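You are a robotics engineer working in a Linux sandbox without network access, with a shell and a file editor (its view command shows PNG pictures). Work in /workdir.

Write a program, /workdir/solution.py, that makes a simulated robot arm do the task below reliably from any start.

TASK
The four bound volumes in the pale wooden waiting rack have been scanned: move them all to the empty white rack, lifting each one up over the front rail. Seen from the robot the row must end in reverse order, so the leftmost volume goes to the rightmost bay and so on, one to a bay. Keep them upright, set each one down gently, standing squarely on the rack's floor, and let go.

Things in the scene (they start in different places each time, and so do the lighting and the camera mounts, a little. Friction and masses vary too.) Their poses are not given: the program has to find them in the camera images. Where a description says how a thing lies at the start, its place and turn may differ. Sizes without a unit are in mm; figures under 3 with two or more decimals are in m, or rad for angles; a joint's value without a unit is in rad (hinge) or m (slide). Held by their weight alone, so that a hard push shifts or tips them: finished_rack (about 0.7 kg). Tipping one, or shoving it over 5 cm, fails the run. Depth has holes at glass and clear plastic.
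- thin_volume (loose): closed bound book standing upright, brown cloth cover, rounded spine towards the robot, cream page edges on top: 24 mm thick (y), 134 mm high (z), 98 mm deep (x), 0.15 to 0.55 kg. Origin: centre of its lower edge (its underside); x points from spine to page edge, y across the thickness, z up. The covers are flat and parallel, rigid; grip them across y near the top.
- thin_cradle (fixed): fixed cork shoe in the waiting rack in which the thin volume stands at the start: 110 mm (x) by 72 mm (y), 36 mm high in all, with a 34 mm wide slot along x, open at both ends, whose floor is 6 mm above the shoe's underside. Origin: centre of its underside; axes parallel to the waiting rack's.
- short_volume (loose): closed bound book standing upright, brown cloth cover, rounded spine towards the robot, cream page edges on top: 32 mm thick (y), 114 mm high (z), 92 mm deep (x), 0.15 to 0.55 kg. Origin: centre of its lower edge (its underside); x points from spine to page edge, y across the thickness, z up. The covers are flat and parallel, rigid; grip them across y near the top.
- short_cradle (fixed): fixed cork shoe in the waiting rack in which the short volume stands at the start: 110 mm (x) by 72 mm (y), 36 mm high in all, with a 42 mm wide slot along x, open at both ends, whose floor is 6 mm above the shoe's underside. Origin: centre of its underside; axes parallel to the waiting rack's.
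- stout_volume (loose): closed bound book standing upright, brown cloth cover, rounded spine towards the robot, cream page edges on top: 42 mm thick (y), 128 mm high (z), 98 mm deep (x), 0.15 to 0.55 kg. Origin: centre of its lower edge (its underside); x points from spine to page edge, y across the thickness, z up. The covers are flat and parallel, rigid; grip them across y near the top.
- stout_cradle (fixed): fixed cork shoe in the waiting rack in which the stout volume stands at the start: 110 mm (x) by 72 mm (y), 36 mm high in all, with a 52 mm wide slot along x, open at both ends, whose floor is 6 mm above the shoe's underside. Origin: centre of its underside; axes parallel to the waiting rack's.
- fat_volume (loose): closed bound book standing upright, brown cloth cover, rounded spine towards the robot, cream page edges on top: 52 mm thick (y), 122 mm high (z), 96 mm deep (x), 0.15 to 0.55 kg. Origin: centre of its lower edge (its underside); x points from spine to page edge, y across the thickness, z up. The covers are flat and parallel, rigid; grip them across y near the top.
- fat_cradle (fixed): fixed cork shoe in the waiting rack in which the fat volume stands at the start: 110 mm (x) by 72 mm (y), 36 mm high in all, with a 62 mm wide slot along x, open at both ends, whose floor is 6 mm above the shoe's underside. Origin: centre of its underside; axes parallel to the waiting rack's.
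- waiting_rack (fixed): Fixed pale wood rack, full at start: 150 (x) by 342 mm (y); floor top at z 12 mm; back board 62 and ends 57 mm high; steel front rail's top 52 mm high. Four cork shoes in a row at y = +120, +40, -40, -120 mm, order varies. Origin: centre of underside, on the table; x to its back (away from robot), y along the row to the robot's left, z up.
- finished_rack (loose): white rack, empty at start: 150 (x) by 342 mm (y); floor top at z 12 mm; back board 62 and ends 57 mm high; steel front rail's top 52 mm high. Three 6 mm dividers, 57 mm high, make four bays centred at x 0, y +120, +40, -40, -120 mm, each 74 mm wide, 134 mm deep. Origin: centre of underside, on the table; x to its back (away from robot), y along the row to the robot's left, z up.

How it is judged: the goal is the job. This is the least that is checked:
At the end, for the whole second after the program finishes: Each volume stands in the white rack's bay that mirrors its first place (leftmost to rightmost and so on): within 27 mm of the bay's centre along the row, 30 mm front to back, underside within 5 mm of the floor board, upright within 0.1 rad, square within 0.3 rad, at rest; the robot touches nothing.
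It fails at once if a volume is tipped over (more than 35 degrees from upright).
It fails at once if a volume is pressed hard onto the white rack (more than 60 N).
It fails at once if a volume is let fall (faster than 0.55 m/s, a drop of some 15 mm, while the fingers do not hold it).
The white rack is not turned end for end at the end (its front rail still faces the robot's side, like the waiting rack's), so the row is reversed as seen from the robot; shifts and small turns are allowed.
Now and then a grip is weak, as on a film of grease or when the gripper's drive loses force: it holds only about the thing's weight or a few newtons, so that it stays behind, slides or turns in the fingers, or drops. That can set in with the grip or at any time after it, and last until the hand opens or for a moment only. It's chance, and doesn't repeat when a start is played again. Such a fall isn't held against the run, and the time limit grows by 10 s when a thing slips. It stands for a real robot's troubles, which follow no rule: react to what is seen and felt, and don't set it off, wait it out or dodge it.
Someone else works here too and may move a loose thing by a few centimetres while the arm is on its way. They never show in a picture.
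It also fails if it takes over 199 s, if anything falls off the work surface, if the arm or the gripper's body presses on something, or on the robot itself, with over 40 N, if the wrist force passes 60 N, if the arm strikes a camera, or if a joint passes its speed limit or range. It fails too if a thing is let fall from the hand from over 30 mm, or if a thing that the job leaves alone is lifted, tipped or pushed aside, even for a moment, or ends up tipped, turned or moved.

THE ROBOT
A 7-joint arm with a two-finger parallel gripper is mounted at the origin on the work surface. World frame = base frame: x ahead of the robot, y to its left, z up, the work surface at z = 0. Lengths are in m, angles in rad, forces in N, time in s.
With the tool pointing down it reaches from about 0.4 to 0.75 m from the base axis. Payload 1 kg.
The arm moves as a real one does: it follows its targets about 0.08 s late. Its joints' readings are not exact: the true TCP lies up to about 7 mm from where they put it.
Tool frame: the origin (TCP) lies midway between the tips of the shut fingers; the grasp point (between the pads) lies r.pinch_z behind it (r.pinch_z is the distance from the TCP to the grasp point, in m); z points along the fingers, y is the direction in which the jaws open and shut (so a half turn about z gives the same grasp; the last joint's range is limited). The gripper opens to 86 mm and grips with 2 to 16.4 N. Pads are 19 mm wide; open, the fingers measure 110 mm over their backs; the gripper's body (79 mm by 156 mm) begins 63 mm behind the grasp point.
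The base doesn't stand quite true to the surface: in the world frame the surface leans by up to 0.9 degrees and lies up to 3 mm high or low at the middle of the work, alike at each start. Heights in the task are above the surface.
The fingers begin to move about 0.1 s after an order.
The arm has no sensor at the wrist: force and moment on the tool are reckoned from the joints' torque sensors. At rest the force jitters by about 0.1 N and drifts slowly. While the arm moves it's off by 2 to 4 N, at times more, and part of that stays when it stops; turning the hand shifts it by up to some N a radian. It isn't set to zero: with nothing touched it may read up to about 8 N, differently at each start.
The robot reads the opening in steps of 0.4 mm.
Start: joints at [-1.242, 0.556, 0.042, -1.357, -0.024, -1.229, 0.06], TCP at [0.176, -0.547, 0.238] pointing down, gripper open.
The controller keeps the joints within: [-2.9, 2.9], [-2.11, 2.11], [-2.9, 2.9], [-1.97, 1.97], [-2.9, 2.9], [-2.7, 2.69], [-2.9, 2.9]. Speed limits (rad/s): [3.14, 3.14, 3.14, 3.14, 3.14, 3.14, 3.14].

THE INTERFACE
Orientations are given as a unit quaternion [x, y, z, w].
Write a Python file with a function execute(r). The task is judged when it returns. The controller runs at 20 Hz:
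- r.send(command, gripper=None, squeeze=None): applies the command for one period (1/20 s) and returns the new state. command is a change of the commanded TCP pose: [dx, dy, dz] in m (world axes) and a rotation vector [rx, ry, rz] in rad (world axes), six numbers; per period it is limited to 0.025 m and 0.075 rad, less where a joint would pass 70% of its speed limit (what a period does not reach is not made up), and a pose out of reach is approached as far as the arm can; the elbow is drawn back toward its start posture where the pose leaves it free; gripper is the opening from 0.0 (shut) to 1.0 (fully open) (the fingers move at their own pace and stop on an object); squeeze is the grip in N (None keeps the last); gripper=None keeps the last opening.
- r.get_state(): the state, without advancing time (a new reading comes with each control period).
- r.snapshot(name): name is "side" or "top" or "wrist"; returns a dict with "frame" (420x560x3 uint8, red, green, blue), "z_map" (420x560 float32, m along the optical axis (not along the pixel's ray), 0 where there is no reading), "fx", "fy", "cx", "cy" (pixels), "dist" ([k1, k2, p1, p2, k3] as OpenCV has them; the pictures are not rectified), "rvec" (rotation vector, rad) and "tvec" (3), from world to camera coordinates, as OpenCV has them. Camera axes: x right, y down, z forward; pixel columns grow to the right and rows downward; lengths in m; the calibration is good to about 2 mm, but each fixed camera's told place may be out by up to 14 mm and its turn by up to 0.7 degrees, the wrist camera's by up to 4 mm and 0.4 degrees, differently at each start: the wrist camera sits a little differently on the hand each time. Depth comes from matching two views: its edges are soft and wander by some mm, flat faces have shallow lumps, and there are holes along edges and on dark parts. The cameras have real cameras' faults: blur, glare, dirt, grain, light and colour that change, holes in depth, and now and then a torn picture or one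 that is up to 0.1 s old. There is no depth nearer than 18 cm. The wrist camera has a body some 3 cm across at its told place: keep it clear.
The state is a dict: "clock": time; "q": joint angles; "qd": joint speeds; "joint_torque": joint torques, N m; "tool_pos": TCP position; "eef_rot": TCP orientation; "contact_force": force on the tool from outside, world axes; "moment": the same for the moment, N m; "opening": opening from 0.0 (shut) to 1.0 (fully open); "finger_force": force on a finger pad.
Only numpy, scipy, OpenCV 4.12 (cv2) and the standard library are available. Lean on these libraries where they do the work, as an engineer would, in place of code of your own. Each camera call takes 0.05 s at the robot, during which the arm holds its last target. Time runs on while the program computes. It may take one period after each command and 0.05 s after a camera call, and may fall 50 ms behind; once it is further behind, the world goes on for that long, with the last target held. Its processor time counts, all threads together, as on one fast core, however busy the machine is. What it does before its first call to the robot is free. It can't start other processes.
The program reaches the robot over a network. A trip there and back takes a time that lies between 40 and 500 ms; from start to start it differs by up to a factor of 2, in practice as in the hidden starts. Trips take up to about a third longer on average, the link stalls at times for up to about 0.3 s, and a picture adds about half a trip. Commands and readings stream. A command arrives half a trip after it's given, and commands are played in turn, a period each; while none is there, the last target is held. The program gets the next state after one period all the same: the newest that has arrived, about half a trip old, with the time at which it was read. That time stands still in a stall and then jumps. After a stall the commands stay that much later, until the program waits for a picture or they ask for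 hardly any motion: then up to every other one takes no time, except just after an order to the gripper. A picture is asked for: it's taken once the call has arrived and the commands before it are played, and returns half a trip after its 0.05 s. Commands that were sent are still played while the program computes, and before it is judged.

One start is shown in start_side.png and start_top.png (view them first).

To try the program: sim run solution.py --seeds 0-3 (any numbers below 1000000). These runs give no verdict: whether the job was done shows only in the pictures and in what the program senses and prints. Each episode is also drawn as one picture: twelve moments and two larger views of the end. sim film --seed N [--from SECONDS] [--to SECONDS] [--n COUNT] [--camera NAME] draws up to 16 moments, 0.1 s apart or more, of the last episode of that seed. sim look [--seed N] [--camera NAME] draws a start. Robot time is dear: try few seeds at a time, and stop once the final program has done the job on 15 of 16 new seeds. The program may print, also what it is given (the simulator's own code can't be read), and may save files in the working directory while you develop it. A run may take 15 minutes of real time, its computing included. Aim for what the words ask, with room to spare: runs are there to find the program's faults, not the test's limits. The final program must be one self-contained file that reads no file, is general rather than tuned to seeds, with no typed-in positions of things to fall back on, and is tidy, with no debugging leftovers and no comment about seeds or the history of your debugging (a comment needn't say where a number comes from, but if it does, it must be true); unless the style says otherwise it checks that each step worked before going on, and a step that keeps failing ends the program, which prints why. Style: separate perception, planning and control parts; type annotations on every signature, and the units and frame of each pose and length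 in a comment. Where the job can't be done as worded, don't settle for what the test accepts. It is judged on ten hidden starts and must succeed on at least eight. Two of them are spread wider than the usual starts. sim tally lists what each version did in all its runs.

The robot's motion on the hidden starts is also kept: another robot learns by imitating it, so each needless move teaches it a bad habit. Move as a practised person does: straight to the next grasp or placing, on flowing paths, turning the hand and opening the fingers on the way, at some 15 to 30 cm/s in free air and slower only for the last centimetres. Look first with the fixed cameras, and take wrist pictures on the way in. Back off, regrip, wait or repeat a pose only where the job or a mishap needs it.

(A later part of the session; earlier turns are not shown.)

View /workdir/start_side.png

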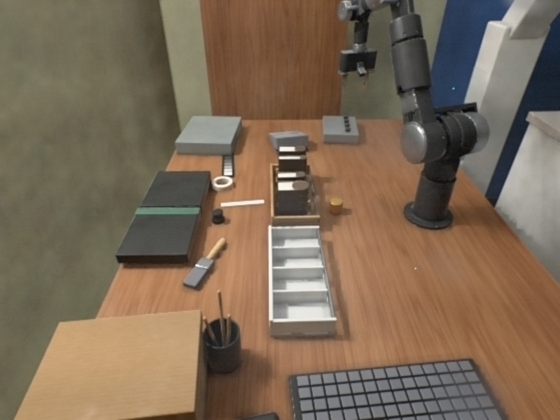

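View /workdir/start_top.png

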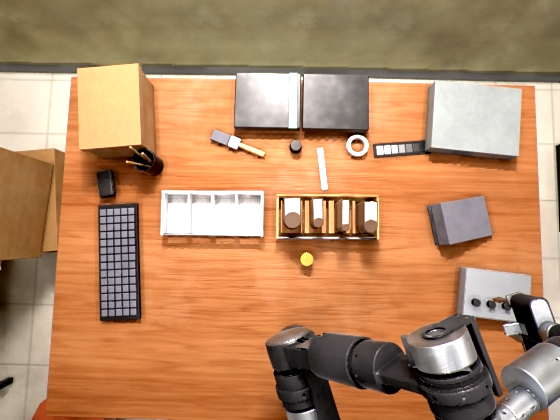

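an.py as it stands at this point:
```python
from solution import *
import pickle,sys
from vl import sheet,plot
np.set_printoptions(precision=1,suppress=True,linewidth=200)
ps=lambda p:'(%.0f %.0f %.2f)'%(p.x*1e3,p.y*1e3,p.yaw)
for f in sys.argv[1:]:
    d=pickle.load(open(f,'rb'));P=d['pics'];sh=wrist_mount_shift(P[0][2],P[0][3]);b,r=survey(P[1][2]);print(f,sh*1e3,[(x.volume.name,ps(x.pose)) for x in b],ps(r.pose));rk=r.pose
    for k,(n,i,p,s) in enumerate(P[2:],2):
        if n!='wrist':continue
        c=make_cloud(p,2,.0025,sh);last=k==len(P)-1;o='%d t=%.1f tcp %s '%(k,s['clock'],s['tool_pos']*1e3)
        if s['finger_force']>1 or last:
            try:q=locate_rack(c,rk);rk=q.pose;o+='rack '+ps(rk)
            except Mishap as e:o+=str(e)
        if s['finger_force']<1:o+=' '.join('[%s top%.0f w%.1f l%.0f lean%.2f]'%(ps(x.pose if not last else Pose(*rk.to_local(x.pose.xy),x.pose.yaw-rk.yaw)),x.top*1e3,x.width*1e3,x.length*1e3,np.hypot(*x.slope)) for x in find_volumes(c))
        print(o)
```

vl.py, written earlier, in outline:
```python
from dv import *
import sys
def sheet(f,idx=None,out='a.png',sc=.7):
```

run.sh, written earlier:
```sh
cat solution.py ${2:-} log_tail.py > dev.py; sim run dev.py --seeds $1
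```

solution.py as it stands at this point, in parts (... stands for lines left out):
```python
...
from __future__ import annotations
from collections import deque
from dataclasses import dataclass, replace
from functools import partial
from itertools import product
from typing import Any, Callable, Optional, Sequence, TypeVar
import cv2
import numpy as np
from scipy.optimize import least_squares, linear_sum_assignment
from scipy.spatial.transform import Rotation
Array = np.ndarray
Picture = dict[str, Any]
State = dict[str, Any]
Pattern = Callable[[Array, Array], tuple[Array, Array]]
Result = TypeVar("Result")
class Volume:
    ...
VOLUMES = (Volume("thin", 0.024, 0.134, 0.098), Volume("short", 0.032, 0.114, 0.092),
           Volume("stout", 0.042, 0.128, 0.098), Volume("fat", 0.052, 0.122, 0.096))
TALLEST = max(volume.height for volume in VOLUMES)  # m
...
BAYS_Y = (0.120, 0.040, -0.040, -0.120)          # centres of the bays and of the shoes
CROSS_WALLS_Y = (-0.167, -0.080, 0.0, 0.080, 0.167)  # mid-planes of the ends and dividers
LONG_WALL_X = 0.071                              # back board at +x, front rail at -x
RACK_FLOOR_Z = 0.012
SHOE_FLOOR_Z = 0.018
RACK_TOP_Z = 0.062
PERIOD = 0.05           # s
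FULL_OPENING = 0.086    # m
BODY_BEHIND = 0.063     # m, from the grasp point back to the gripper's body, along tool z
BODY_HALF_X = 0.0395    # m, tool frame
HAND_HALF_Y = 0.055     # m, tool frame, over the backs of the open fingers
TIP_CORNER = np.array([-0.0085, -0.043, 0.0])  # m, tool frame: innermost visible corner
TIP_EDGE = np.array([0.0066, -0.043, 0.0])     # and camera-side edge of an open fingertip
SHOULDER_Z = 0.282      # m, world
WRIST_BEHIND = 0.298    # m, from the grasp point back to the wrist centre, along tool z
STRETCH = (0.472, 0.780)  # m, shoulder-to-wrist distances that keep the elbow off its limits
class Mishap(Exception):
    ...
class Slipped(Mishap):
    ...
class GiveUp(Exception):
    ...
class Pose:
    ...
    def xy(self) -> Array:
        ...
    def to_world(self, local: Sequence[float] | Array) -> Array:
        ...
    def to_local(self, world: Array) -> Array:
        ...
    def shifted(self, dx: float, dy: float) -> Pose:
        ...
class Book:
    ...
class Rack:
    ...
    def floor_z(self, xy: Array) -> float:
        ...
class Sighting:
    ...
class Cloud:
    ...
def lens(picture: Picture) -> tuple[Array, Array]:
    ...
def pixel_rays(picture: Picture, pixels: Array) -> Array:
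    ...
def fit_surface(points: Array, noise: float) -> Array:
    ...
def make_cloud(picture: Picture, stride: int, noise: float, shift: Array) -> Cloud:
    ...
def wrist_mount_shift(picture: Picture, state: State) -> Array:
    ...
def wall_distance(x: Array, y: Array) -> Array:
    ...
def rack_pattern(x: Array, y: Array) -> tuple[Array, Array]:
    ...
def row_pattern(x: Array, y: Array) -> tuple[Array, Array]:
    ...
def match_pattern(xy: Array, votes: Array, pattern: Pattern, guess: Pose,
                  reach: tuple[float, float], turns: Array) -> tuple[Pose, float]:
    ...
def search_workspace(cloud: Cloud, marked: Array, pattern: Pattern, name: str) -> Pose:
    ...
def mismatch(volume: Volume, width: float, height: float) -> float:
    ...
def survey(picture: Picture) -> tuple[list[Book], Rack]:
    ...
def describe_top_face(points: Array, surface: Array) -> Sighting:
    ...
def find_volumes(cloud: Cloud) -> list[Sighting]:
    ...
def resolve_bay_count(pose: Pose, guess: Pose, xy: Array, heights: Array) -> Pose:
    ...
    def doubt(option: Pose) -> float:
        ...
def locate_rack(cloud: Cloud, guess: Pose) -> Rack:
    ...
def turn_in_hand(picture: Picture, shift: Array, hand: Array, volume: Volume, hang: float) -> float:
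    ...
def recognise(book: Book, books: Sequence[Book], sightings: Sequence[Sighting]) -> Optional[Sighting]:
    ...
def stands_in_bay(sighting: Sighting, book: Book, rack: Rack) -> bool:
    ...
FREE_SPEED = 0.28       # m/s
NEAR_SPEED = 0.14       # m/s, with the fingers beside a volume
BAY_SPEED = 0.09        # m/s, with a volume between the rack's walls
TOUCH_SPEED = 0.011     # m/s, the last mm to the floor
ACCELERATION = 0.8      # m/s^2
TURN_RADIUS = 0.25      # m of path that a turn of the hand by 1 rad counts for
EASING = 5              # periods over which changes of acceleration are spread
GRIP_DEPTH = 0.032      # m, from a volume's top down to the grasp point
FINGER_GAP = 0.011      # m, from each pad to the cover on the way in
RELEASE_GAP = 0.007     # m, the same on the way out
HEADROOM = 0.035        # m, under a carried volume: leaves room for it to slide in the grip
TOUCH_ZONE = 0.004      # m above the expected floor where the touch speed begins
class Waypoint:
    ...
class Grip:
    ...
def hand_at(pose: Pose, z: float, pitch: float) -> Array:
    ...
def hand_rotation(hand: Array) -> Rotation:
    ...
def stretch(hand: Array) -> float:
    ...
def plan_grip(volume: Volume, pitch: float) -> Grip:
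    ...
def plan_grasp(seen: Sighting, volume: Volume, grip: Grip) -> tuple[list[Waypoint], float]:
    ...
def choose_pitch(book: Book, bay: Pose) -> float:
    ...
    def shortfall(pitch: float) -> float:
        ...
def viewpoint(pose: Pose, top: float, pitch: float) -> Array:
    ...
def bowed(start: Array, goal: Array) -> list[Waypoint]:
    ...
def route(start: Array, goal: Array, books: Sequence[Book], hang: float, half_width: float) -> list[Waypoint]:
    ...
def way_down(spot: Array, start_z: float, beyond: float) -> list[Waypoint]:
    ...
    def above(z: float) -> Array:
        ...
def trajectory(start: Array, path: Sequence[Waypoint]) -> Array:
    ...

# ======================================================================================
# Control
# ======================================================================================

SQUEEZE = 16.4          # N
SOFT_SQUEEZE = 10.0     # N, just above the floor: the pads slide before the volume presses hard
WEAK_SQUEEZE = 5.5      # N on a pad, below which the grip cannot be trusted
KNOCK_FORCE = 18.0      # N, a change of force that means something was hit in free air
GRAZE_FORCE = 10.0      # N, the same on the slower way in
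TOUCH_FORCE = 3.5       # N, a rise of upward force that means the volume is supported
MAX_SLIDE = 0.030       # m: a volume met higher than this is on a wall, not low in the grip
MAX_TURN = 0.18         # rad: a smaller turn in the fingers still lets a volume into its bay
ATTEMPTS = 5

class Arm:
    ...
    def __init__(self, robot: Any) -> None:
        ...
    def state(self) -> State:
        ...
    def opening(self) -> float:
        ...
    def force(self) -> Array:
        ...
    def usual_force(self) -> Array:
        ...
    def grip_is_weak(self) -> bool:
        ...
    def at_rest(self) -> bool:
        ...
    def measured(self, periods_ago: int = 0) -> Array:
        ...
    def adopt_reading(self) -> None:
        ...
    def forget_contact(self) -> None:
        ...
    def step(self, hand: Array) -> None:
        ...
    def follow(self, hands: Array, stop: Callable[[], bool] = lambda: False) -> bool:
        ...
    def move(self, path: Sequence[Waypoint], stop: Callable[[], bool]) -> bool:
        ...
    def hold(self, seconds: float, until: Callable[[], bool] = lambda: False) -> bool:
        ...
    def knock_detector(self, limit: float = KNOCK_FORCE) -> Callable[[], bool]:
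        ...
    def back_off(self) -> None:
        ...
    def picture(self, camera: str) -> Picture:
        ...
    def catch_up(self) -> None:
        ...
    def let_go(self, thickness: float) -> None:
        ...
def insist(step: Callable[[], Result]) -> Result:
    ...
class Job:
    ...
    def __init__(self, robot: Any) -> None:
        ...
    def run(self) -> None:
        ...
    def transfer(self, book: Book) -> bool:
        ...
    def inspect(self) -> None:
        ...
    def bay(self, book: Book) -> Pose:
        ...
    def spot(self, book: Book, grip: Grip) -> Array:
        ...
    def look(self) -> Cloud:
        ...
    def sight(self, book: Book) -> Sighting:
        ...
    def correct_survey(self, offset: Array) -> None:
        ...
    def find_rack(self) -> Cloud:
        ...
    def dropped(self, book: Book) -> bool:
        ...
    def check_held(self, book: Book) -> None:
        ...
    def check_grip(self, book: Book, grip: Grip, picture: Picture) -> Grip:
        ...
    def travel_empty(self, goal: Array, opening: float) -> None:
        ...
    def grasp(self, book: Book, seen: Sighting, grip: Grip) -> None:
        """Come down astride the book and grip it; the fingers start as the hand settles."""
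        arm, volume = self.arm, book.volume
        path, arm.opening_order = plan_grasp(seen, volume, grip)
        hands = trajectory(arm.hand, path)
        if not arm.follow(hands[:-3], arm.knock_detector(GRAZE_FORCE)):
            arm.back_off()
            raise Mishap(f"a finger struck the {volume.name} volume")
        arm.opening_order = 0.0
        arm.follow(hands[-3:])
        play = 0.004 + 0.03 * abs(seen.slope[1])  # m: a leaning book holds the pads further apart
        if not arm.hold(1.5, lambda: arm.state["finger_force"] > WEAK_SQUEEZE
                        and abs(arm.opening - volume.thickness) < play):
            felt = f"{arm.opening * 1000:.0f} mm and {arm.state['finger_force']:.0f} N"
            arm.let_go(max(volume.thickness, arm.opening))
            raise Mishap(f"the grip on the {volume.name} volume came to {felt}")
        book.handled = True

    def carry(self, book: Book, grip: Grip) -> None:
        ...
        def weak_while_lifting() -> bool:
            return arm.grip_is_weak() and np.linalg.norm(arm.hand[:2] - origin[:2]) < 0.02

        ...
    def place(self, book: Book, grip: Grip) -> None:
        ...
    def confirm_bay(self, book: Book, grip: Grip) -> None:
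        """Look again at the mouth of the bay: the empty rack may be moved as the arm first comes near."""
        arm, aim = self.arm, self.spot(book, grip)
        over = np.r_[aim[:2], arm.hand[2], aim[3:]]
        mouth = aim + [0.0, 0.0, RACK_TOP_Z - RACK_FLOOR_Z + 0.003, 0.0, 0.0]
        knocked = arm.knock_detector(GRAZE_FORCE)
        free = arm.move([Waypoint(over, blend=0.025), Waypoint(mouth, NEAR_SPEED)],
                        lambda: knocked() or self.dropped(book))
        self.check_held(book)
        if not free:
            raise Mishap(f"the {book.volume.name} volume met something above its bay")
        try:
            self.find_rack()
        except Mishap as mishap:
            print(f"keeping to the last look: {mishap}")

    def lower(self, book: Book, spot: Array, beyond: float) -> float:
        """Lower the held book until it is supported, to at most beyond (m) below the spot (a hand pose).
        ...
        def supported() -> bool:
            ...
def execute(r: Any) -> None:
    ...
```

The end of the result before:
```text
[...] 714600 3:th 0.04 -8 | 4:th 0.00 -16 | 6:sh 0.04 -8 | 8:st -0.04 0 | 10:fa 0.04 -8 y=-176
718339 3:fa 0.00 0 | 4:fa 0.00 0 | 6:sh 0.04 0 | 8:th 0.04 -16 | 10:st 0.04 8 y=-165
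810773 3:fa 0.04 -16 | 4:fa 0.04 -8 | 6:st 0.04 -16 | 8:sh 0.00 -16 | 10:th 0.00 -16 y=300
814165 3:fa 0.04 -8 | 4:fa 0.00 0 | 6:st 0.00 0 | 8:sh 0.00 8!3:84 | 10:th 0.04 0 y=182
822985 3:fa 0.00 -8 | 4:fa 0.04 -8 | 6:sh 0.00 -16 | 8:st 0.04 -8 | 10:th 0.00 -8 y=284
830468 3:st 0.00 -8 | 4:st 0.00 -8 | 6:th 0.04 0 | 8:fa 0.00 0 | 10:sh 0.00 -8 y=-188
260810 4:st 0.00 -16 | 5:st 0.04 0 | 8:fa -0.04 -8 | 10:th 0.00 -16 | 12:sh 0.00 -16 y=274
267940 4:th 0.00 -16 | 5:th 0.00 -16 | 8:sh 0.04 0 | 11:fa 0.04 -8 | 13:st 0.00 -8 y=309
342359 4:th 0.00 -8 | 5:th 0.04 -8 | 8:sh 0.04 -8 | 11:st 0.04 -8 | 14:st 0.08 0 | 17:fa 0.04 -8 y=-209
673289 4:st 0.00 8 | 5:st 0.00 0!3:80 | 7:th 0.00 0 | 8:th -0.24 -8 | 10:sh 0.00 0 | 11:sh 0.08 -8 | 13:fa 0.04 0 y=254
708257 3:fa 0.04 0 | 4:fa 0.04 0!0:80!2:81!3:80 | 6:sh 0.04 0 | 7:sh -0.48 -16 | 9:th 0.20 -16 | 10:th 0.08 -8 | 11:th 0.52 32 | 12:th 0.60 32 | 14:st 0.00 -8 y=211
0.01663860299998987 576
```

```bash
cd /workdir; python3 - <<'E'
s=open('solution.py').read()
def rep(a,b):
    global s
    assert s.count(a)==1,a
    s=s.replace(a,b)
rep('''            print(f"keeping to the last look: {mishap}")
''','''            print(f"keeping to the last look: {mishap}")
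        if np.linalg.norm(self.bay(book).xy - aim[:2]) > 0.025:
            raise Mishap("the white rack has moved too far to be measured from so low")
''')
rep("WEAK_SQUEEZE = 5.5      # N on a pad, below which the grip cannot be trusted\n","WEAK_SQUEEZE = 11.5     # N on a pad, below which the full squeeze is not getting through\nPAD_CONTACT = 5.0       # N on a pad, above which the fingers have closed on something\n")
rep('''arm.state["finger_force"] > WEAK_SQUEEZE
''','''arm.state["finger_force"] > PAD_CONTACT
''')
rep('''            return arm.grip_is_weak() and np.linalg.norm(arm.hand[:2] - origin[:2]) < 0.02
''','''            lifted = arm.measured(periods_ago=2)[2] > origin[2] + 0.010
            return lifted and arm.grip_is_weak() and np.linalg.norm(arm.hand[:2] - origin[:2]) < 0.02
''')
open('solution.py','w').write(s)
E
bash run.sh 20 inj2.py
```

```text
seed 20: ran (47.53 s, 0.21 s of it while the program computed)
  peaks (forces smoothed over 0.04 s; joint_speed as a share of its limit): {'wrist_N': 30.91, 'joint_speed': 0.3}; upsets: ['finished_rack was moved 26 mm at 7.0 s']
  printed:
    offset short 0.04 18.6
    mishap: the short volume came down on a wall
    mishap: the short volume has turned by -0.28 rad in the fingers
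    offset thin -0.04 31.0
    mishap: the thin volume came down on a wall
    done: the four volumes stand in the white rack in reverse order
    log /workdir/data/r9219173840.pkl
seed 20 drawn, picture: /workdir/pics/film_26_20.png
1 run
```

View /workdir/pics/film_26_20.png

```bash
cd /workdir; python3 an.py data/r9219173840.pkl | tail -1; python3 -c "
from vl import *
plot('data/r9219173840.pkl','b.png',16,40)"; cat solution.py
```

View /workdir/b.png

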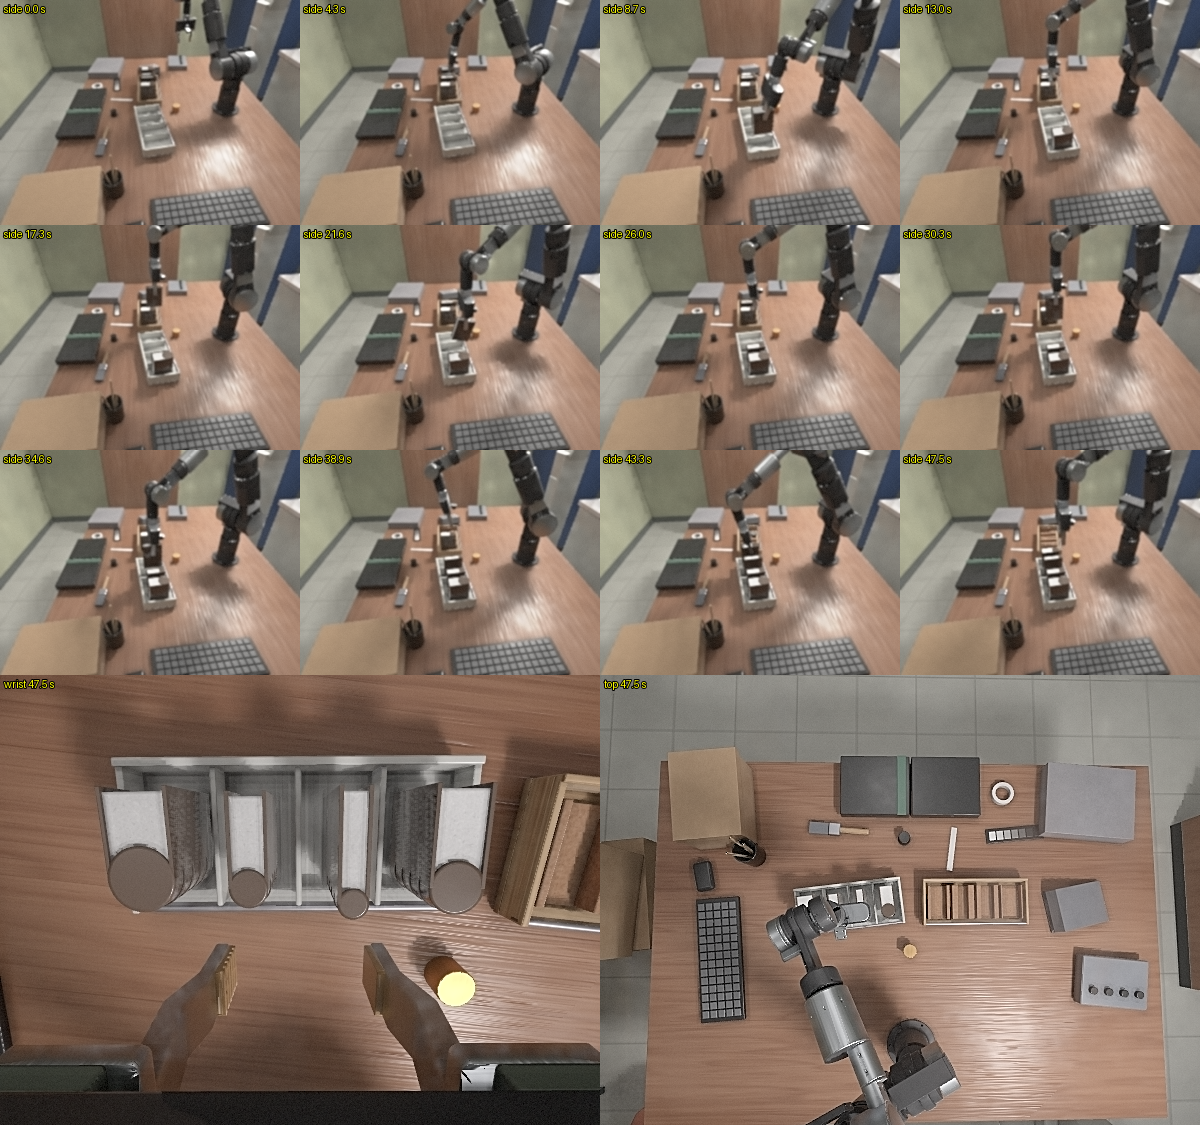

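```text
13 t=46.1 tcp [403.9 192.5 253.9] rack (439 197 0.12)[(-2 121 0.00) top132 w51.3 l87 lean0.06] [(-3 39 0.00) top124 w31.3 l84 lean0.05] [(-4 -42 0.00) top145 w24.6 l91 lean0.06] [(-2 -121 0.01) top139 w42.8 l89 lean0.05]
"""Move four bound volumes from the waiting rack to the white rack, reversing the row.

The top camera finds both racks; a wrist picture on the way in to each grasp and each
placing gives the exact spot. Each volume is gripped near the top, over its centre of
mass, lifted clear of the rail and of its neighbours, and lowered until the floor is felt.

Units are m, rad, N and s. "World" is the robot's base frame (x ahead, y left, z up).
A rack's or volume's frame has x from front (spine) to back, y along the row and z up.
"""
from __future__ import annotations

from collections import deque
from dataclasses import dataclass, replace
from functools import partial
from itertools import product
from typing import Any, Callable, Optional, Sequence, TypeVar

import cv2
import numpy as np
from scipy.optimize import least_squares, linear_sum_assignment
from scipy.spatial.transform import Rotation

Array = np.ndarray
Picture = dict[str, Any]
State = dict[str, Any]
Pattern = Callable[[Array, Array], tuple[Array, Array]]
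Result = TypeVar("Result")


# ======================================================================================
# The things and the robot
# ======================================================================================

@dataclass(frozen=True)
class Volume:
    """A volume's size in m, along its own y, z and x."""
    name: str
    thickness: float
    height: float
    depth: float


VOLUMES = (Volume("thin", 0.024, 0.134, 0.098), Volume("short", 0.032, 0.114, 0.092),
           Volume("stout", 0.042, 0.128, 0.098), Volume("fat", 0.052, 0.122, 0.096))
TALLEST = max(volume.height for volume in VOLUMES)  # m

# Rack frame, m.
BAYS_Y = (0.120, 0.040, -0.040, -0.120)          # centres of the bays and of the shoes
CROSS_WALLS_Y = (-0.167, -0.080, 0.0, 0.080, 0.167)  # mid-planes of the ends and dividers
LONG_WALL_X = 0.071                              # back board at +x, front rail at -x
RACK_FLOOR_Z = 0.012
SHOE_FLOOR_Z = 0.018
RACK_TOP_Z = 0.062

PERIOD = 0.05           # s
FULL_OPENING = 0.086    # m
BODY_BEHIND = 0.063     # m, from the grasp point back to the gripper's body, along tool z
BODY_HALF_X = 0.0395    # m, tool frame
HAND_HALF_Y = 0.055     # m, tool frame, over the backs of the open fingers
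TIP_CORNER = np.array([-0.0085, -0.043, 0.0])  # m, tool frame: innermost visible corner
TIP_EDGE = np.array([0.0066, -0.043, 0.0])     # and camera-side edge of an open fingertip
SHOULDER_Z = 0.282      # m, world
WRIST_BEHIND = 0.298    # m, from the grasp point back to the wrist centre, along tool z
STRETCH = (0.472, 0.780)  # m, shoulder-to-wrist distances that keep the elbow off its limits


class Mishap(Exception):
    """A step did not work, but may if it is tried again."""


class Slipped(Mishap):
    """The held volume has left the hand."""


class GiveUp(Exception):
    """The job cannot be finished."""


@dataclass(frozen=True)
class Pose:
    """An upright thing's place (m) and turn about z (rad) in the world."""
    x: float
    y: float
    yaw: float

    @property
    def xy(self) -> Array:
        return np.array([self.x, self.y])

    def to_world(self, local: Sequence[float] | Array) -> Array:
        """World xy of xy points given in this thing's frame, m."""
        c, s = np.cos(self.yaw), np.sin(self.yaw)
        return np.asarray(local) @ np.array([[c, s], [-s, c]]) + self.xy

    def to_local(self, world: Array) -> Array:
        """Xy in this thing's frame of xy points given in the world, m."""
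        c, s = np.cos(self.yaw), np.sin(self.yaw)
        return (world - self.xy) @ np.array([[c, -s], [s, c]])

    def shifted(self, dx: float, dy: float) -> Pose:
        """The pose moved by dx, dy (m) along its own axes."""
        return Pose(*self.to_world([dx, dy]), self.yaw)


@dataclass
class Book:
    """What is known about one of the four volumes."""
    volume: Volume
    pose: Pose          # centre of its top face, world
    top: float          # m, world z
    bay_y: float        # m, white rack's frame: where it has to go
    handled: bool = False   # it has been gripped, so it may be anywhere
    placed: bool = False
    poor_views: int = 0     # wrist pictures in a row that did not show it well


@dataclass(frozen=True)
class Rack:
    """The white rack: its pose, and its floor as the world plane z = floor . (x, y, 1), m."""
    pose: Pose
    floor: Array

    def floor_z(self, xy: Array) -> float:
        return float(xy @ self.floor[:2] + self.floor[2])


# ======================================================================================
# Perception
# ======================================================================================

@dataclass(frozen=True)
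class Sighting:
    """The top face of a standing volume, as the wrist camera sees it."""
    pose: Pose      # centre, world
    top: float      # m, world z
    height: float   # m, above the work surface
    width: float    # m, along its y
    length: float   # m, along its x
    slope: Array    # rise of the face along its x and its y, m per m


@dataclass(frozen=True)
class Cloud:
    """The points of one depth picture."""
    picture: Picture
    points: Array   # (n, 3) m, world
    heights: Array  # (n,) m, above the work surface
    level: Array    # (n,) True where the point lies on a roughly level face
    surface: Array  # the work surface, world z = surface . (x, y, 1), m


def lens(picture: Picture) -> tuple[Array, Array]:
    """The camera matrix and the distortion, as OpenCV takes them."""
    matrix = np.array([[picture["fx"], 0, picture["cx"]], [0, picture["fy"], picture["cy"]], [0, 0, 1]])
    return matrix, np.asarray(picture["dist"])


def pixel_rays(picture: Picture, pixels: Array) -> Array:
    """Camera-frame rays, scaled to z = 1, through (column, row) pixels."""
    rays = cv2.undistortPoints(pixels.astype(np.float32)[:, None], *lens(picture))[:, 0]
    return np.column_stack([rays, np.ones(len(rays))])


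def fit_surface(points: Array, noise: float) -> Array:
    """The work surface's plane among world points (m) whose depth scatters by noise (m)."""
    near = points[np.abs(points[:, 2]) < 0.045][::5]
    if len(near) < 200:
        raise Mishap("the work surface is not in the picture")
    design = np.column_stack([near[:, :2], np.ones(len(near))])
    plane = np.array([0.0, 0.0, np.percentile(near[:, 2], 25)])
    for band in (3.0, 2.0, 1.5, 1.2, 1.2):
        keep = np.abs(near[:, 2] - design @ plane) < band * noise
        plane = np.linalg.lstsq(design[keep], near[keep, 2], rcond=None)[0]
    return plane


def make_cloud(picture: Picture, stride: int, noise: float, shift: Array) -> Cloud:
    """Turn every stride-th pixel into a world point.

    noise (m) is the camera's depth scatter; shift (m, camera frame) corrects its mount.
    """
    depth = picture["z_map"][::stride, ::stride]
    rows, cols = np.nonzero(depth > 0)
    if len(rows) == 0:
        raise Mishap("the picture has no depth")
    local = pixel_rays(picture, np.column_stack([cols, rows]) * stride) * depth[rows, cols, None]
    points = (local + shift - picture["tvec"]) @ Rotation.from_rotvec(picture["rvec"]).as_matrix()
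    z_image = np.full(depth.shape, np.nan)
    z_image[rows, cols] = points[:, 2]
    steep = np.hypot(*np.gradient(z_image))[rows, cols] > 0.002
    in_reach = (points[:, 0] > 0.22) & (np.hypot(points[:, 0], points[:, 1]) < 0.95)
    points = points[in_reach]
    surface = fit_surface(points, noise)
    heights = points[:, 2] - points[:, :2] @ surface[:2] - surface[2]
    return Cloud(picture, points, heights, ~steep[in_reach], surface)


def wrist_mount_shift(picture: Picture, state: State) -> Array:
    """How far the wrist camera's points are off (m, camera frame), from the open hand.

    The fingers are too near to have depth, so they show as a hole whose right and upper
    edges are sharp. The left fingertip's corner is compared with where it should appear.
    """
    tool = Rotation.from_quat(state["eef_rot"])
    tips = tool.apply([TIP_CORNER, TIP_EDGE]) + state["tool_pos"]
    corner, edge = Rotation.from_rotvec(picture["rvec"]).apply(tips) + picture["tvec"]
    col = round(picture["cx"] + picture["fx"] * corner[0] / corner[2])
    row = round(picture["cy"] + picture["fy"] * edge[1] / edge[2])
    hole = cv2.morphologyEx((picture["z_map"] == 0).astype(np.uint8), cv2.MORPH_OPEN, np.ones((5, 5)))
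    seen_col = col - 21 + np.median(hole[row + 18:row + 36, col - 20:col + 20].sum(axis=1))
    seen_row = row + 20 - np.median(hole[row - 20:row + 20, col - 55:col - 25].sum(axis=0))
    ray = pixel_rays(picture, np.array([[seen_col, seen_row]]))[0]
    shift = np.array([corner[0] - ray[0] * corner[2], edge[1] - ray[1] * edge[2], 0.0])
    return np.where(np.abs(shift) < 0.006, shift, 0.0)


def wall_distance(x: Array, y: Array) -> Array:
    """Distance (m) from rack-frame points to the mid-plane of the nearest wall."""
    to_long = np.hypot(np.abs(x) - LONG_WALL_X, np.maximum(np.abs(y) - CROSS_WALLS_Y[-1], 0))
    across = np.minimum.reduce([np.abs(y - wall_y) for wall_y in CROSS_WALLS_Y])
    to_cross = np.hypot(across, np.maximum(np.abs(x) - LONG_WALL_X, 0))
    return np.minimum(to_long, to_cross)


def rack_pattern(x: Array, y: Array) -> tuple[Array, Array]:
    """Which rack-frame points (m) are on the white rack's walls, and which are well off them."""
    distance = wall_distance(x, y)
    return distance < 0.006, (distance > 0.013) & (np.abs(x) < 0.096) & (np.abs(y) < 0.192)


def row_pattern(x: Array, y: Array) -> tuple[Array, Array]:
    """Which rack-frame points (m) are on the waiting volumes, and which are well off them."""
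    across = np.minimum.reduce([np.abs(y - bay_y) for bay_y in BAYS_Y])
    around = (np.abs(x) < 0.075) & (np.abs(y) < 0.170)
    return (across < 0.012) & (np.abs(x) < 0.043), around & ((across > 0.030) | (np.abs(x) > 0.058))


def match_pattern(xy: Array, votes: Array, pattern: Pattern, guess: Pose,
                  reach: tuple[float, float], turns: Array) -> tuple[Pose, float]:
    """The pose, and its score up to 1, at which a pattern best agrees with world points.

    A point votes +1 for being on the pattern and -1 for being off it. The search covers
    reach (m, along x and y) and the turns (rad) about the guess.
    """
    cell, half = 0.004, 54  # m; cells from the kernel's centre to its side
    x, y = np.mgrid[-half:half + 1, -half:half + 1] * cell
    on, off = pattern(x, y)
    kernel = (0.5 * on / on.sum() - 0.5 * off / off.sum()).astype(np.float32)
    slack = np.round(np.array(reach) / cell).astype(int)
    shape = 2 * (half + slack) + 1
    i, j = (np.rint(guess.to_local(xy) / cell).astype(int) + half + slack).T
    inside = (i >= 0) & (i < shape[0]) & (j >= 0) & (j < shape[1])
    index = i[inside] * shape[1] + j[inside]
    grid = np.bincount(index, votes[inside], shape.prod()) / np.maximum(np.bincount(index, None, shape.prod()), 1)
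    grid = grid.reshape(shape).astype(np.float32)
    best, best_score = guess, -np.inf
    for turn in turns:
        turned = cv2.warpAffine(kernel, cv2.getRotationMatrix2D((half, half), np.degrees(turn), 1.0), kernel.shape)
        _, score, _, (peak_j, peak_i) = cv2.minMaxLoc(cv2.matchTemplate(grid, turned, cv2.TM_CCORR))
        if score > best_score:
            place = guess.shifted((peak_i - slack[0]) * cell, (peak_j - slack[1]) * cell)
            best, best_score = replace(place, yaw=guess.yaw + turn), score
    return best, best_score


def search_workspace(cloud: Cloud, marked: Array, pattern: Pattern, name: str) -> Pose:
    """Find a pattern made of the cloud's marked points anywhere in the arm's reach."""
    workspace, reach = Pose(0.55, 0.0, 0.0), (0.26, 0.45)  # world; m along x and y
    pose, score = match_pattern(cloud.points[:, :2], np.where(marked, 1.0, -1.0), pattern,
                                workspace, reach, np.linspace(-0.6, 0.6, 25))
    if score < 0.33:
        raise Mishap(f"the top camera does not show {name}")
    return pose


def mismatch(volume: Volume, width: float, height: float) -> float:
    """How ill a volume in its shoe fits a top face of this width and height above the surface (m)."""
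    return (width - volume.thickness) ** 2 + (2 * (height - SHOE_FLOOR_Z - volume.height)) ** 2


def survey(picture: Picture) -> tuple[list[Book], Rack]:
    """The four waiting volumes and the white rack, from the top camera."""
    cloud = make_cloud(picture, stride=1, noise=0.005, shift=np.zeros(3))
    row = search_workspace(cloud, (cloud.heights > 0.105) & (cloud.heights < 0.175), row_pattern, "the volumes")
    local = row.to_local(cloud.points[:, :2])
    elsewhere = np.any(np.abs(local) > (0.090, 0.178), axis=1)  # than in the waiting rack
    walls = elsewhere & (cloud.heights > 0.024) & (cloud.heights < 0.080)
    rack = search_workspace(cloud, walls, rack_pattern, "the white rack")
    poses, costs = [], []
    for shoe_y in BAYS_Y:
        face = (np.abs(local[:, 0]) < 0.065) & (np.abs(local[:, 1] - shoe_y) < 0.04) & (cloud.heights > 0.105)
        if face.sum() < 30:
            raise Mishap("the top camera does not show all four volumes")
        top = np.percentile(cloud.heights[face], 75)
        face &= cloud.heights > top - 0.010
        width = np.sqrt(12) * local[face, 1].std()
        poses.append(row.shifted(*local[face].mean(axis=0)))
        costs.append([mismatch(volume, width, top) for volume in VOLUMES])
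    volumes = [VOLUMES[k] for k in linear_sum_assignment(costs)[1]]
    books = [Book(volume, pose, SHOE_FLOOR_Z + volume.height, bay_y=-shoe_y)
             for volume, pose, shoe_y in zip(volumes, poses, BAYS_Y)]
    return books, Rack(rack, np.array([0.0, 0.0, RACK_FLOOR_Z]))


def describe_top_face(points: Array, surface: Array) -> Sighting:
    """Outline and slope of one volume's top face from its world points (m) and the surface's plane."""
    centre = points[:, :2].mean(axis=0)
    yaws = np.linspace(-0.8, 0.8, 161)
    hull = cv2.convexHull((points[:, :2] - centre).astype(np.float32))[:, 0]
    frame = Pose(*centre, yaws[np.argmin(np.ptp(hull @ [-np.sin(yaws), np.cos(yaws)], axis=0))])
    local = frame.to_local(points[:, :2])
    low, high = np.percentile(local, [0.5, 99.5], axis=0)
    length, width = high - low
    slope = np.linalg.lstsq(np.column_stack([local, np.ones(len(local))]), points[:, 2], rcond=None)[0][:2]
    top = float(np.percentile(points[:, 2], 90))
    return Sighting(frame.shifted(*(low + high) / 2), top, top - centre @ surface[:2] - surface[2], width, length, slope)


def find_volumes(cloud: Cloud) -> list[Sighting]:
    """Every book-sized top face in a wrist picture."""
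    points = cloud.points[cloud.level & (cloud.heights > 0.095) & (cloud.heights < 0.200)]
    if len(points) == 0:
< truncated lines 324-707 >
...able[[], bool]:
        """A condition that is met when the force has changed by over limit (N) from now."""
        before = self.usual_force()
        return lambda: bool(np.linalg.norm(self.force - before) > limit)

    def back_off(self) -> None:
        """After a knock, return to where the hand was just before it."""
        self.follow(np.linspace(self.hand, self.measured(periods_ago=3), 8)[1:])
        self.hold(0.4)
        self.forget_contact()

    def picture(self, camera: str) -> Picture:
        picture = self.robot.snapshot(camera)
        self.states.append(self.robot.get_state())
        return picture

    def catch_up(self) -> None:
        """At the end of a move, allow for whatever part of it the arm did not follow."""
        if np.linalg.norm(self.measured()[:3] - self.hand[:3]) > 0.003:
            if not self.at_rest():
                self.hold(0.6, self.at_rest)
            self.adopt_reading()

    def let_go(self, thickness: float) -> None:
        """Open the fingers just clear of a thing of this thickness (m)."""
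        self.opening_order = min(thickness + 2 * RELEASE_GAP, FULL_OPENING)
        if not self.hold(2.0, lambda: self.opening > self.opening_order - RELEASE_GAP):
            raise GiveUp("the gripper does not open")
        self.forget_contact()


def insist(step: Callable[[], Result]) -> Result:
    """Do a step, again after a mishap; give up if it keeps failing."""
    reason = ""
    for _ in range(ATTEMPTS):
        try:
            return step()
        except Mishap as mishap:
            reason = str(mishap)
            print(f"mishap: {reason}")
    raise GiveUp(f"{ATTEMPTS} tries failed, the last because {reason}")


class Job:
    """Looks, picks, carries and places, checking each step."""

    def __init__(self, robot: Any) -> None:
        self.arm = Arm(robot)
        self.mount_shift = wrist_mount_shift(self.arm.picture("wrist"), self.arm.state)
        self.books, self.rack = insist(lambda: survey(self.arm.picture("top")))
        self.survey_corrected = False

    def run(self) -> None:
        """Start at the far end, so that each bay is reached over empty ones."""
        for book in sorted(self.books, key=lambda b: -np.linalg.norm(b.pose.xy - self.bay(b).xy)):
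            insist(partial(self.transfer, book))
        insist(self.inspect)

    def transfer(self, book: Book) -> bool:
        """Bring one book to its bay from wherever it stands; False if it proves to be there already."""
        view = viewpoint(book.pose, book.top + 0.025 * book.poor_views, choose_pitch(book, self.bay(book)))
        self.travel_empty(view, book.volume.thickness + 2 * FINGER_GAP)
        seen = self.sight(book)
        book.placed = book.handled and stands_in_bay(seen, book, self.rack)
        if book.placed:
            return False
        grip = plan_grip(book.volume, choose_pitch(book, self.bay(book)))
        self.grasp(book, seen, grip)
        self.carry(book, grip)
        self.place(book, grip)
        return True

    def inspect(self) -> None:
        """Draw back above the white rack, check the whole row, and set right a book that is off."""
        self.travel_empty(viewpoint(self.rack.pose, RACK_FLOOR_Z + TALLEST + 0.04, 0.0), self.arm.opening_order)
        sightings = find_volumes(self.find_rack())
        for book in self.books:
            if not any(stands_in_bay(s, book, self.rack) for s in sightings) and insist(partial(self.transfer, book)):
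                raise Mishap(f"the {book.volume.name} volume had to be set down again")

    # ---- keeping track of things -----------------------------------------------------

    def bay(self, book: Book) -> Pose:
        """The centre of the book's bay in the world."""
        return self.rack.pose.shifted(0.0, book.bay_y)

    def spot(self, book: Book, grip: Grip) -> Array:
        """The hand pose at which the held book stands in the middle of its bay."""
        bay = self.bay(book)
        return hand_at(bay, self.rack.floor_z(bay.xy) + grip.hang, grip.pitch)

    def look(self) -> Cloud:
        """Take a wrist picture at the end of a move."""
        picture = self.arm.picture("wrist")
        self.arm.catch_up()
        return make_cloud(picture, stride=2, noise=0.0025, shift=self.mount_shift)

    def sight(self, book: Book) -> Sighting:
        """Measure a book, and with it the waiting ones beside it."""
        sightings = find_volumes(self.look())
        seen = recognise(book, self.books, sightings)
        book.poor_views += 1
        if seen is None:
            raise Mishap(f"the {book.volume.name} volume is not seen standing")
        offset = seen.pose.xy - book.pose.xy  # m, world
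        if not self.survey_corrected:
            self.correct_survey(offset)
        if not book.handled:
            book.volume = min(VOLUMES, key=lambda volume: mismatch(volume, seen.width, seen.height))
        book.pose, book.top = seen.pose, seen.top
        if book.poor_views < 3 and (np.linalg.norm(offset) > 0.06 or seen.length < book.volume.depth - 0.018):
            raise Mishap(f"the {book.volume.name} volume is seen only in part or from the side")
        book.poor_views = 0
        for other in self.books:
            neighbour = None if other.handled else recognise(other, self.books, sightings)
            if neighbour is not None:
                other.pose, other.top = neighbour.pose, neighbour.top
        return seen

    def correct_survey(self, offset: Array) -> None:
        """Move all that the top camera found by its error (m, world xy), as the wrist camera shows it."""
        for book in self.books:
            book.pose = Pose(*(book.pose.xy + offset), book.pose.yaw)
        self.rack = replace(self.rack, pose=Pose(*(self.rack.pose.xy + offset), self.rack.pose.yaw))
        self.survey_corrected = True

    def find_rack(self) -> Cloud:
        """Measure the white rack, and move what is known of the books in it along with it."""
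        cloud, before = self.look(), self.rack.pose
        self.rack = locate_rack(cloud, before)
        for book in self.books:
            if book.placed:
                book.pose = self.rack.pose.shifted(*before.to_local(book.pose.xy))
        return cloud

    def dropped(self, book: Book) -> bool:
        return self.arm.opening < book.volume.thickness - 0.005

    def check_held(self, book: Book) -> None:
        """If the book has left the hand, note where that was and report it."""
        if self.dropped(book):
            x, y, _, yaw, _ = self.arm.measured()
            book.pose = Pose(x, y, yaw)
            raise Slipped(f"the {book.volume.name} volume slipped out of the hand")

    def check_grip(self, book: Book, grip: Grip, picture: Picture) -> Grip:
        """The grip, with its pitch changed to bring the book upright if that has turned in the fingers."""
        hand = self.arm.measured()
        turn = turn_in_hand(picture, self.mount_shift, hand, book.volume, grip.hang)
        if abs(turn) < MAX_TURN:
            return grip
        print(f"mishap: the {book.volume.name} volume has turned by {turn:.2f} rad in the fingers")
        return replace(grip, pitch=float(np.clip(hand[4] - turn, -0.4, 0.4)))

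    # ---- moving ----------------------------------------------------------------------

    def travel_empty(self, goal: Array, opening: float) -> None:
        """Go to a hand pose, setting the fingers' opening (m) once they are above the books."""
        arm = self.arm
        knocked = arm.knock_detector()
        hands = trajectory(arm.hand, route(arm.hand, goal, self.books, arm.robot.pinch_z, HAND_HALF_Y))
        above_books = min(max(book.top for book in self.books) + 0.025, hands[:, 2].max() - 0.001)
        clear = int(np.argmax(hands[:, 2] > above_books))
        free = arm.follow(hands[:clear], knocked)
        if free:
            arm.opening_order, arm.squeeze_order = opening, SQUEEZE
            free = arm.follow(hands[clear:], knocked)
        if not free:
            arm.back_off()
            raise Mishap("the hand met something on its way")

    def grasp(self, book: Book, seen: Sighting, grip: Grip) -> None:
        """Come down astride the book and grip it; the fingers start as the hand settles."""
        arm, volume = self.arm, book.volume
        path, arm.opening_order = plan_grasp(seen, volume, grip)
        hands = trajectory(arm.hand, path)
        if not arm.follow(hands[:-3], arm.knock_detector(GRAZE_FORCE)):
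            arm.back_off()
            raise Mishap(f"a finger struck the {volume.name} volume")
        arm.opening_order = 0.0
        arm.follow(hands[-3:])
        play = 0.004 + 0.03 * abs(seen.slope[1])  # m: a leaning book holds the pads further apart
        if not arm.hold(1.5, lambda: arm.state["finger_force"] > PAD_CONTACT
                        and abs(arm.opening - volume.thickness) < play):
            felt = f"{arm.opening * 1000:.0f} mm and {arm.state['finger_force']:.0f} N"
            arm.let_go(max(volume.thickness, arm.opening))
            raise Mishap(f"the grip on the {volume.name} volume came to {felt}")
        book.handled = True

    def carry(self, book: Book, grip: Grip) -> None:
        """Lift the book and bring it to just short of its bay, where the rack shows past it."""
        arm, bay = self.arm, self.bay(book)
        origin = arm.hand
        side = np.clip(bay.to_local(origin[:2])[1], -0.035, 0.035)
        goal = hand_at(bay.shifted(-0.035, side), RACK_TOP_Z + HEADROOM + 0.012 + grip.hang, grip.pitch)
        others = [other for other in self.books if other is not book]
        knocked = arm.knock_detector()

        def weak_while_lifting() -> bool:
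            lifted = arm.measured(periods_ago=2)[2] > origin[2] + 0.010
            return lifted and arm.grip_is_weak() and np.linalg.norm(arm.hand[:2] - origin[:2]) < 0.02

        if arm.move(route(origin, goal, others, grip.hang, book.volume.thickness / 2),
                    lambda: self.dropped(book) or knocked() or weak_while_lifting()):
            return
        self.check_held(book)
        if weak_while_lifting():
            self.lower(book, origin, beyond=0.002)
            arm.let_go(book.volume.thickness)
            raise Mishap(f"the grip on the {book.volume.name} volume went weak")
        print(f"mishap: the {book.volume.name} volume met something on its way")
        arm.back_off()
        higher = arm.hand + [0.0, 0.0, HEADROOM, 0.0, 0.0]
        onward = route(higher, goal, others, grip.hang + HEADROOM, book.volume.thickness / 2)
        if not arm.move([Waypoint(higher, NEAR_SPEED)] + onward, lambda: self.dropped(book) or knocked()):
            self.check_held(book)
            arm.back_off()
            raise GiveUp(f"the way of the {book.volume.name} volume is blocked")

    def place(self, book: Book, grip: Grip) -> None:
        """Stand the held book in its bay and let go; if that fails, look again from a little higher."""
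        arm, lookout = self.arm, self.arm.hand
        for attempt in range(ATTEMPTS):
            try:
                first = not any(other.placed for other in self.books)
                if first or attempt > 0 or not arm.grip_is_weak():  # a sliding book leaves no time to look
                    picture = self.find_rack().picture
                    self.check_held(book)
                    grip = self.check_grip(book, grip, picture)
                if first:
                    self.confirm_bay(book, grip)
                # A book that has landed on a wall may have been pushed up between the pads.
                early = self.lower(book, self.spot(book, grip), beyond=0.007 if attempt == 0 else 0.030)
                if early < MAX_SLIDE:
                    break
                raise Mishap(f"the {book.volume.name} volume came down on a wall")
            except Slipped:
                raise
            except Mishap as mishap:
                print(f"mishap: {mishap}")
            arm.squeeze_order = SQUEEZE
            lookout = np.r_[lookout[:2], lookout[2] + 0.015, lookout[3], grip.pitch]
            arm.move([Waypoint(np.r_[arm.hand[:2], lookout[2:]], NEAR_SPEED, 0.02), Waypoint(lookout)],
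                     partial(self.dropped, book))
            self.check_held(book)
        else:
            raise GiveUp(f"the {book.volume.name} volume does not go into its bay")
        arm.let_go(book.volume.thickness)
        book.pose, book.placed = self.bay(book), True
        book.top = self.rack.floor_z(book.pose.xy) + book.volume.height

    def confirm_bay(self, book: Book, grip: Grip) -> None:
        """Look again at the mouth of the bay: the empty rack may be moved as the arm first comes near."""
        arm, aim = self.arm, self.spot(book, grip)
        over = np.r_[aim[:2], arm.hand[2], aim[3:]]
        mouth = aim + [0.0, 0.0, RACK_TOP_Z - RACK_FLOOR_Z + 0.003, 0.0, 0.0]
        knocked = arm.knock_detector(GRAZE_FORCE)
        free = arm.move([Waypoint(over, blend=0.025), Waypoint(mouth, NEAR_SPEED)],
                        lambda: knocked() or self.dropped(book))
        self.check_held(book)
        if not free:
            raise Mishap(f"the {book.volume.name} volume met something above its bay")
        try:
            self.find_rack()
        except Mishap as mishap:
            print(f"keeping to the last look: {mishap}")
        if np.linalg.norm(self.bay(book).xy - aim[:2]) > 0.025:
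            raise Mishap("the white rack has moved too far to be measured from so low")

    def lower(self, book: Book, spot: Array, beyond: float) -> float:
        """Lower the held book until it is supported, to at most beyond (m) below the spot (a hand pose).

        Returns how far (m) above the spot that was. A weak grip passes on no force: the
        book then slides to the floor, and the hand goes the whole way.
        """
        arm = self.arm
        loaded = arm.usual_force()[2]  # N

        def supported() -> bool:
            near_floor = arm.measured()[2] < spot[2] + TOUCH_ZONE
            return arm.force[2] - loaded > (TOUCH_FORCE if near_floor else 2 * TOUCH_FORCE)

        while True:
            for hand in trajectory(arm.hand, way_down(spot, arm.hand[2], beyond)):
                arm.squeeze_order = SOFT_SQUEEZE if hand[2] < spot[2] + MAX_SLIDE else SQUEEZE
                arm.step(hand)
                self.check_held(book)
                if supported():
                    break
            else:
                return -beyond
            early = float(arm.measured()[2] - spot[2])
            if early < TOUCH_ZONE:
                return early
            arm.hold(0.2)  # higher up, a jolt of the arm can feel like a touch
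            if arm.force[2] - loaded > TOUCH_FORCE:
                return early


def execute(r: Any) -> None:
    cv2.setNumThreads(1)
    try:
        Job(r).run()
        print("done: the four volumes stand in the white rack in reverse order")
    except GiveUp as reason:
        print(f"stopped: {reason}")
```

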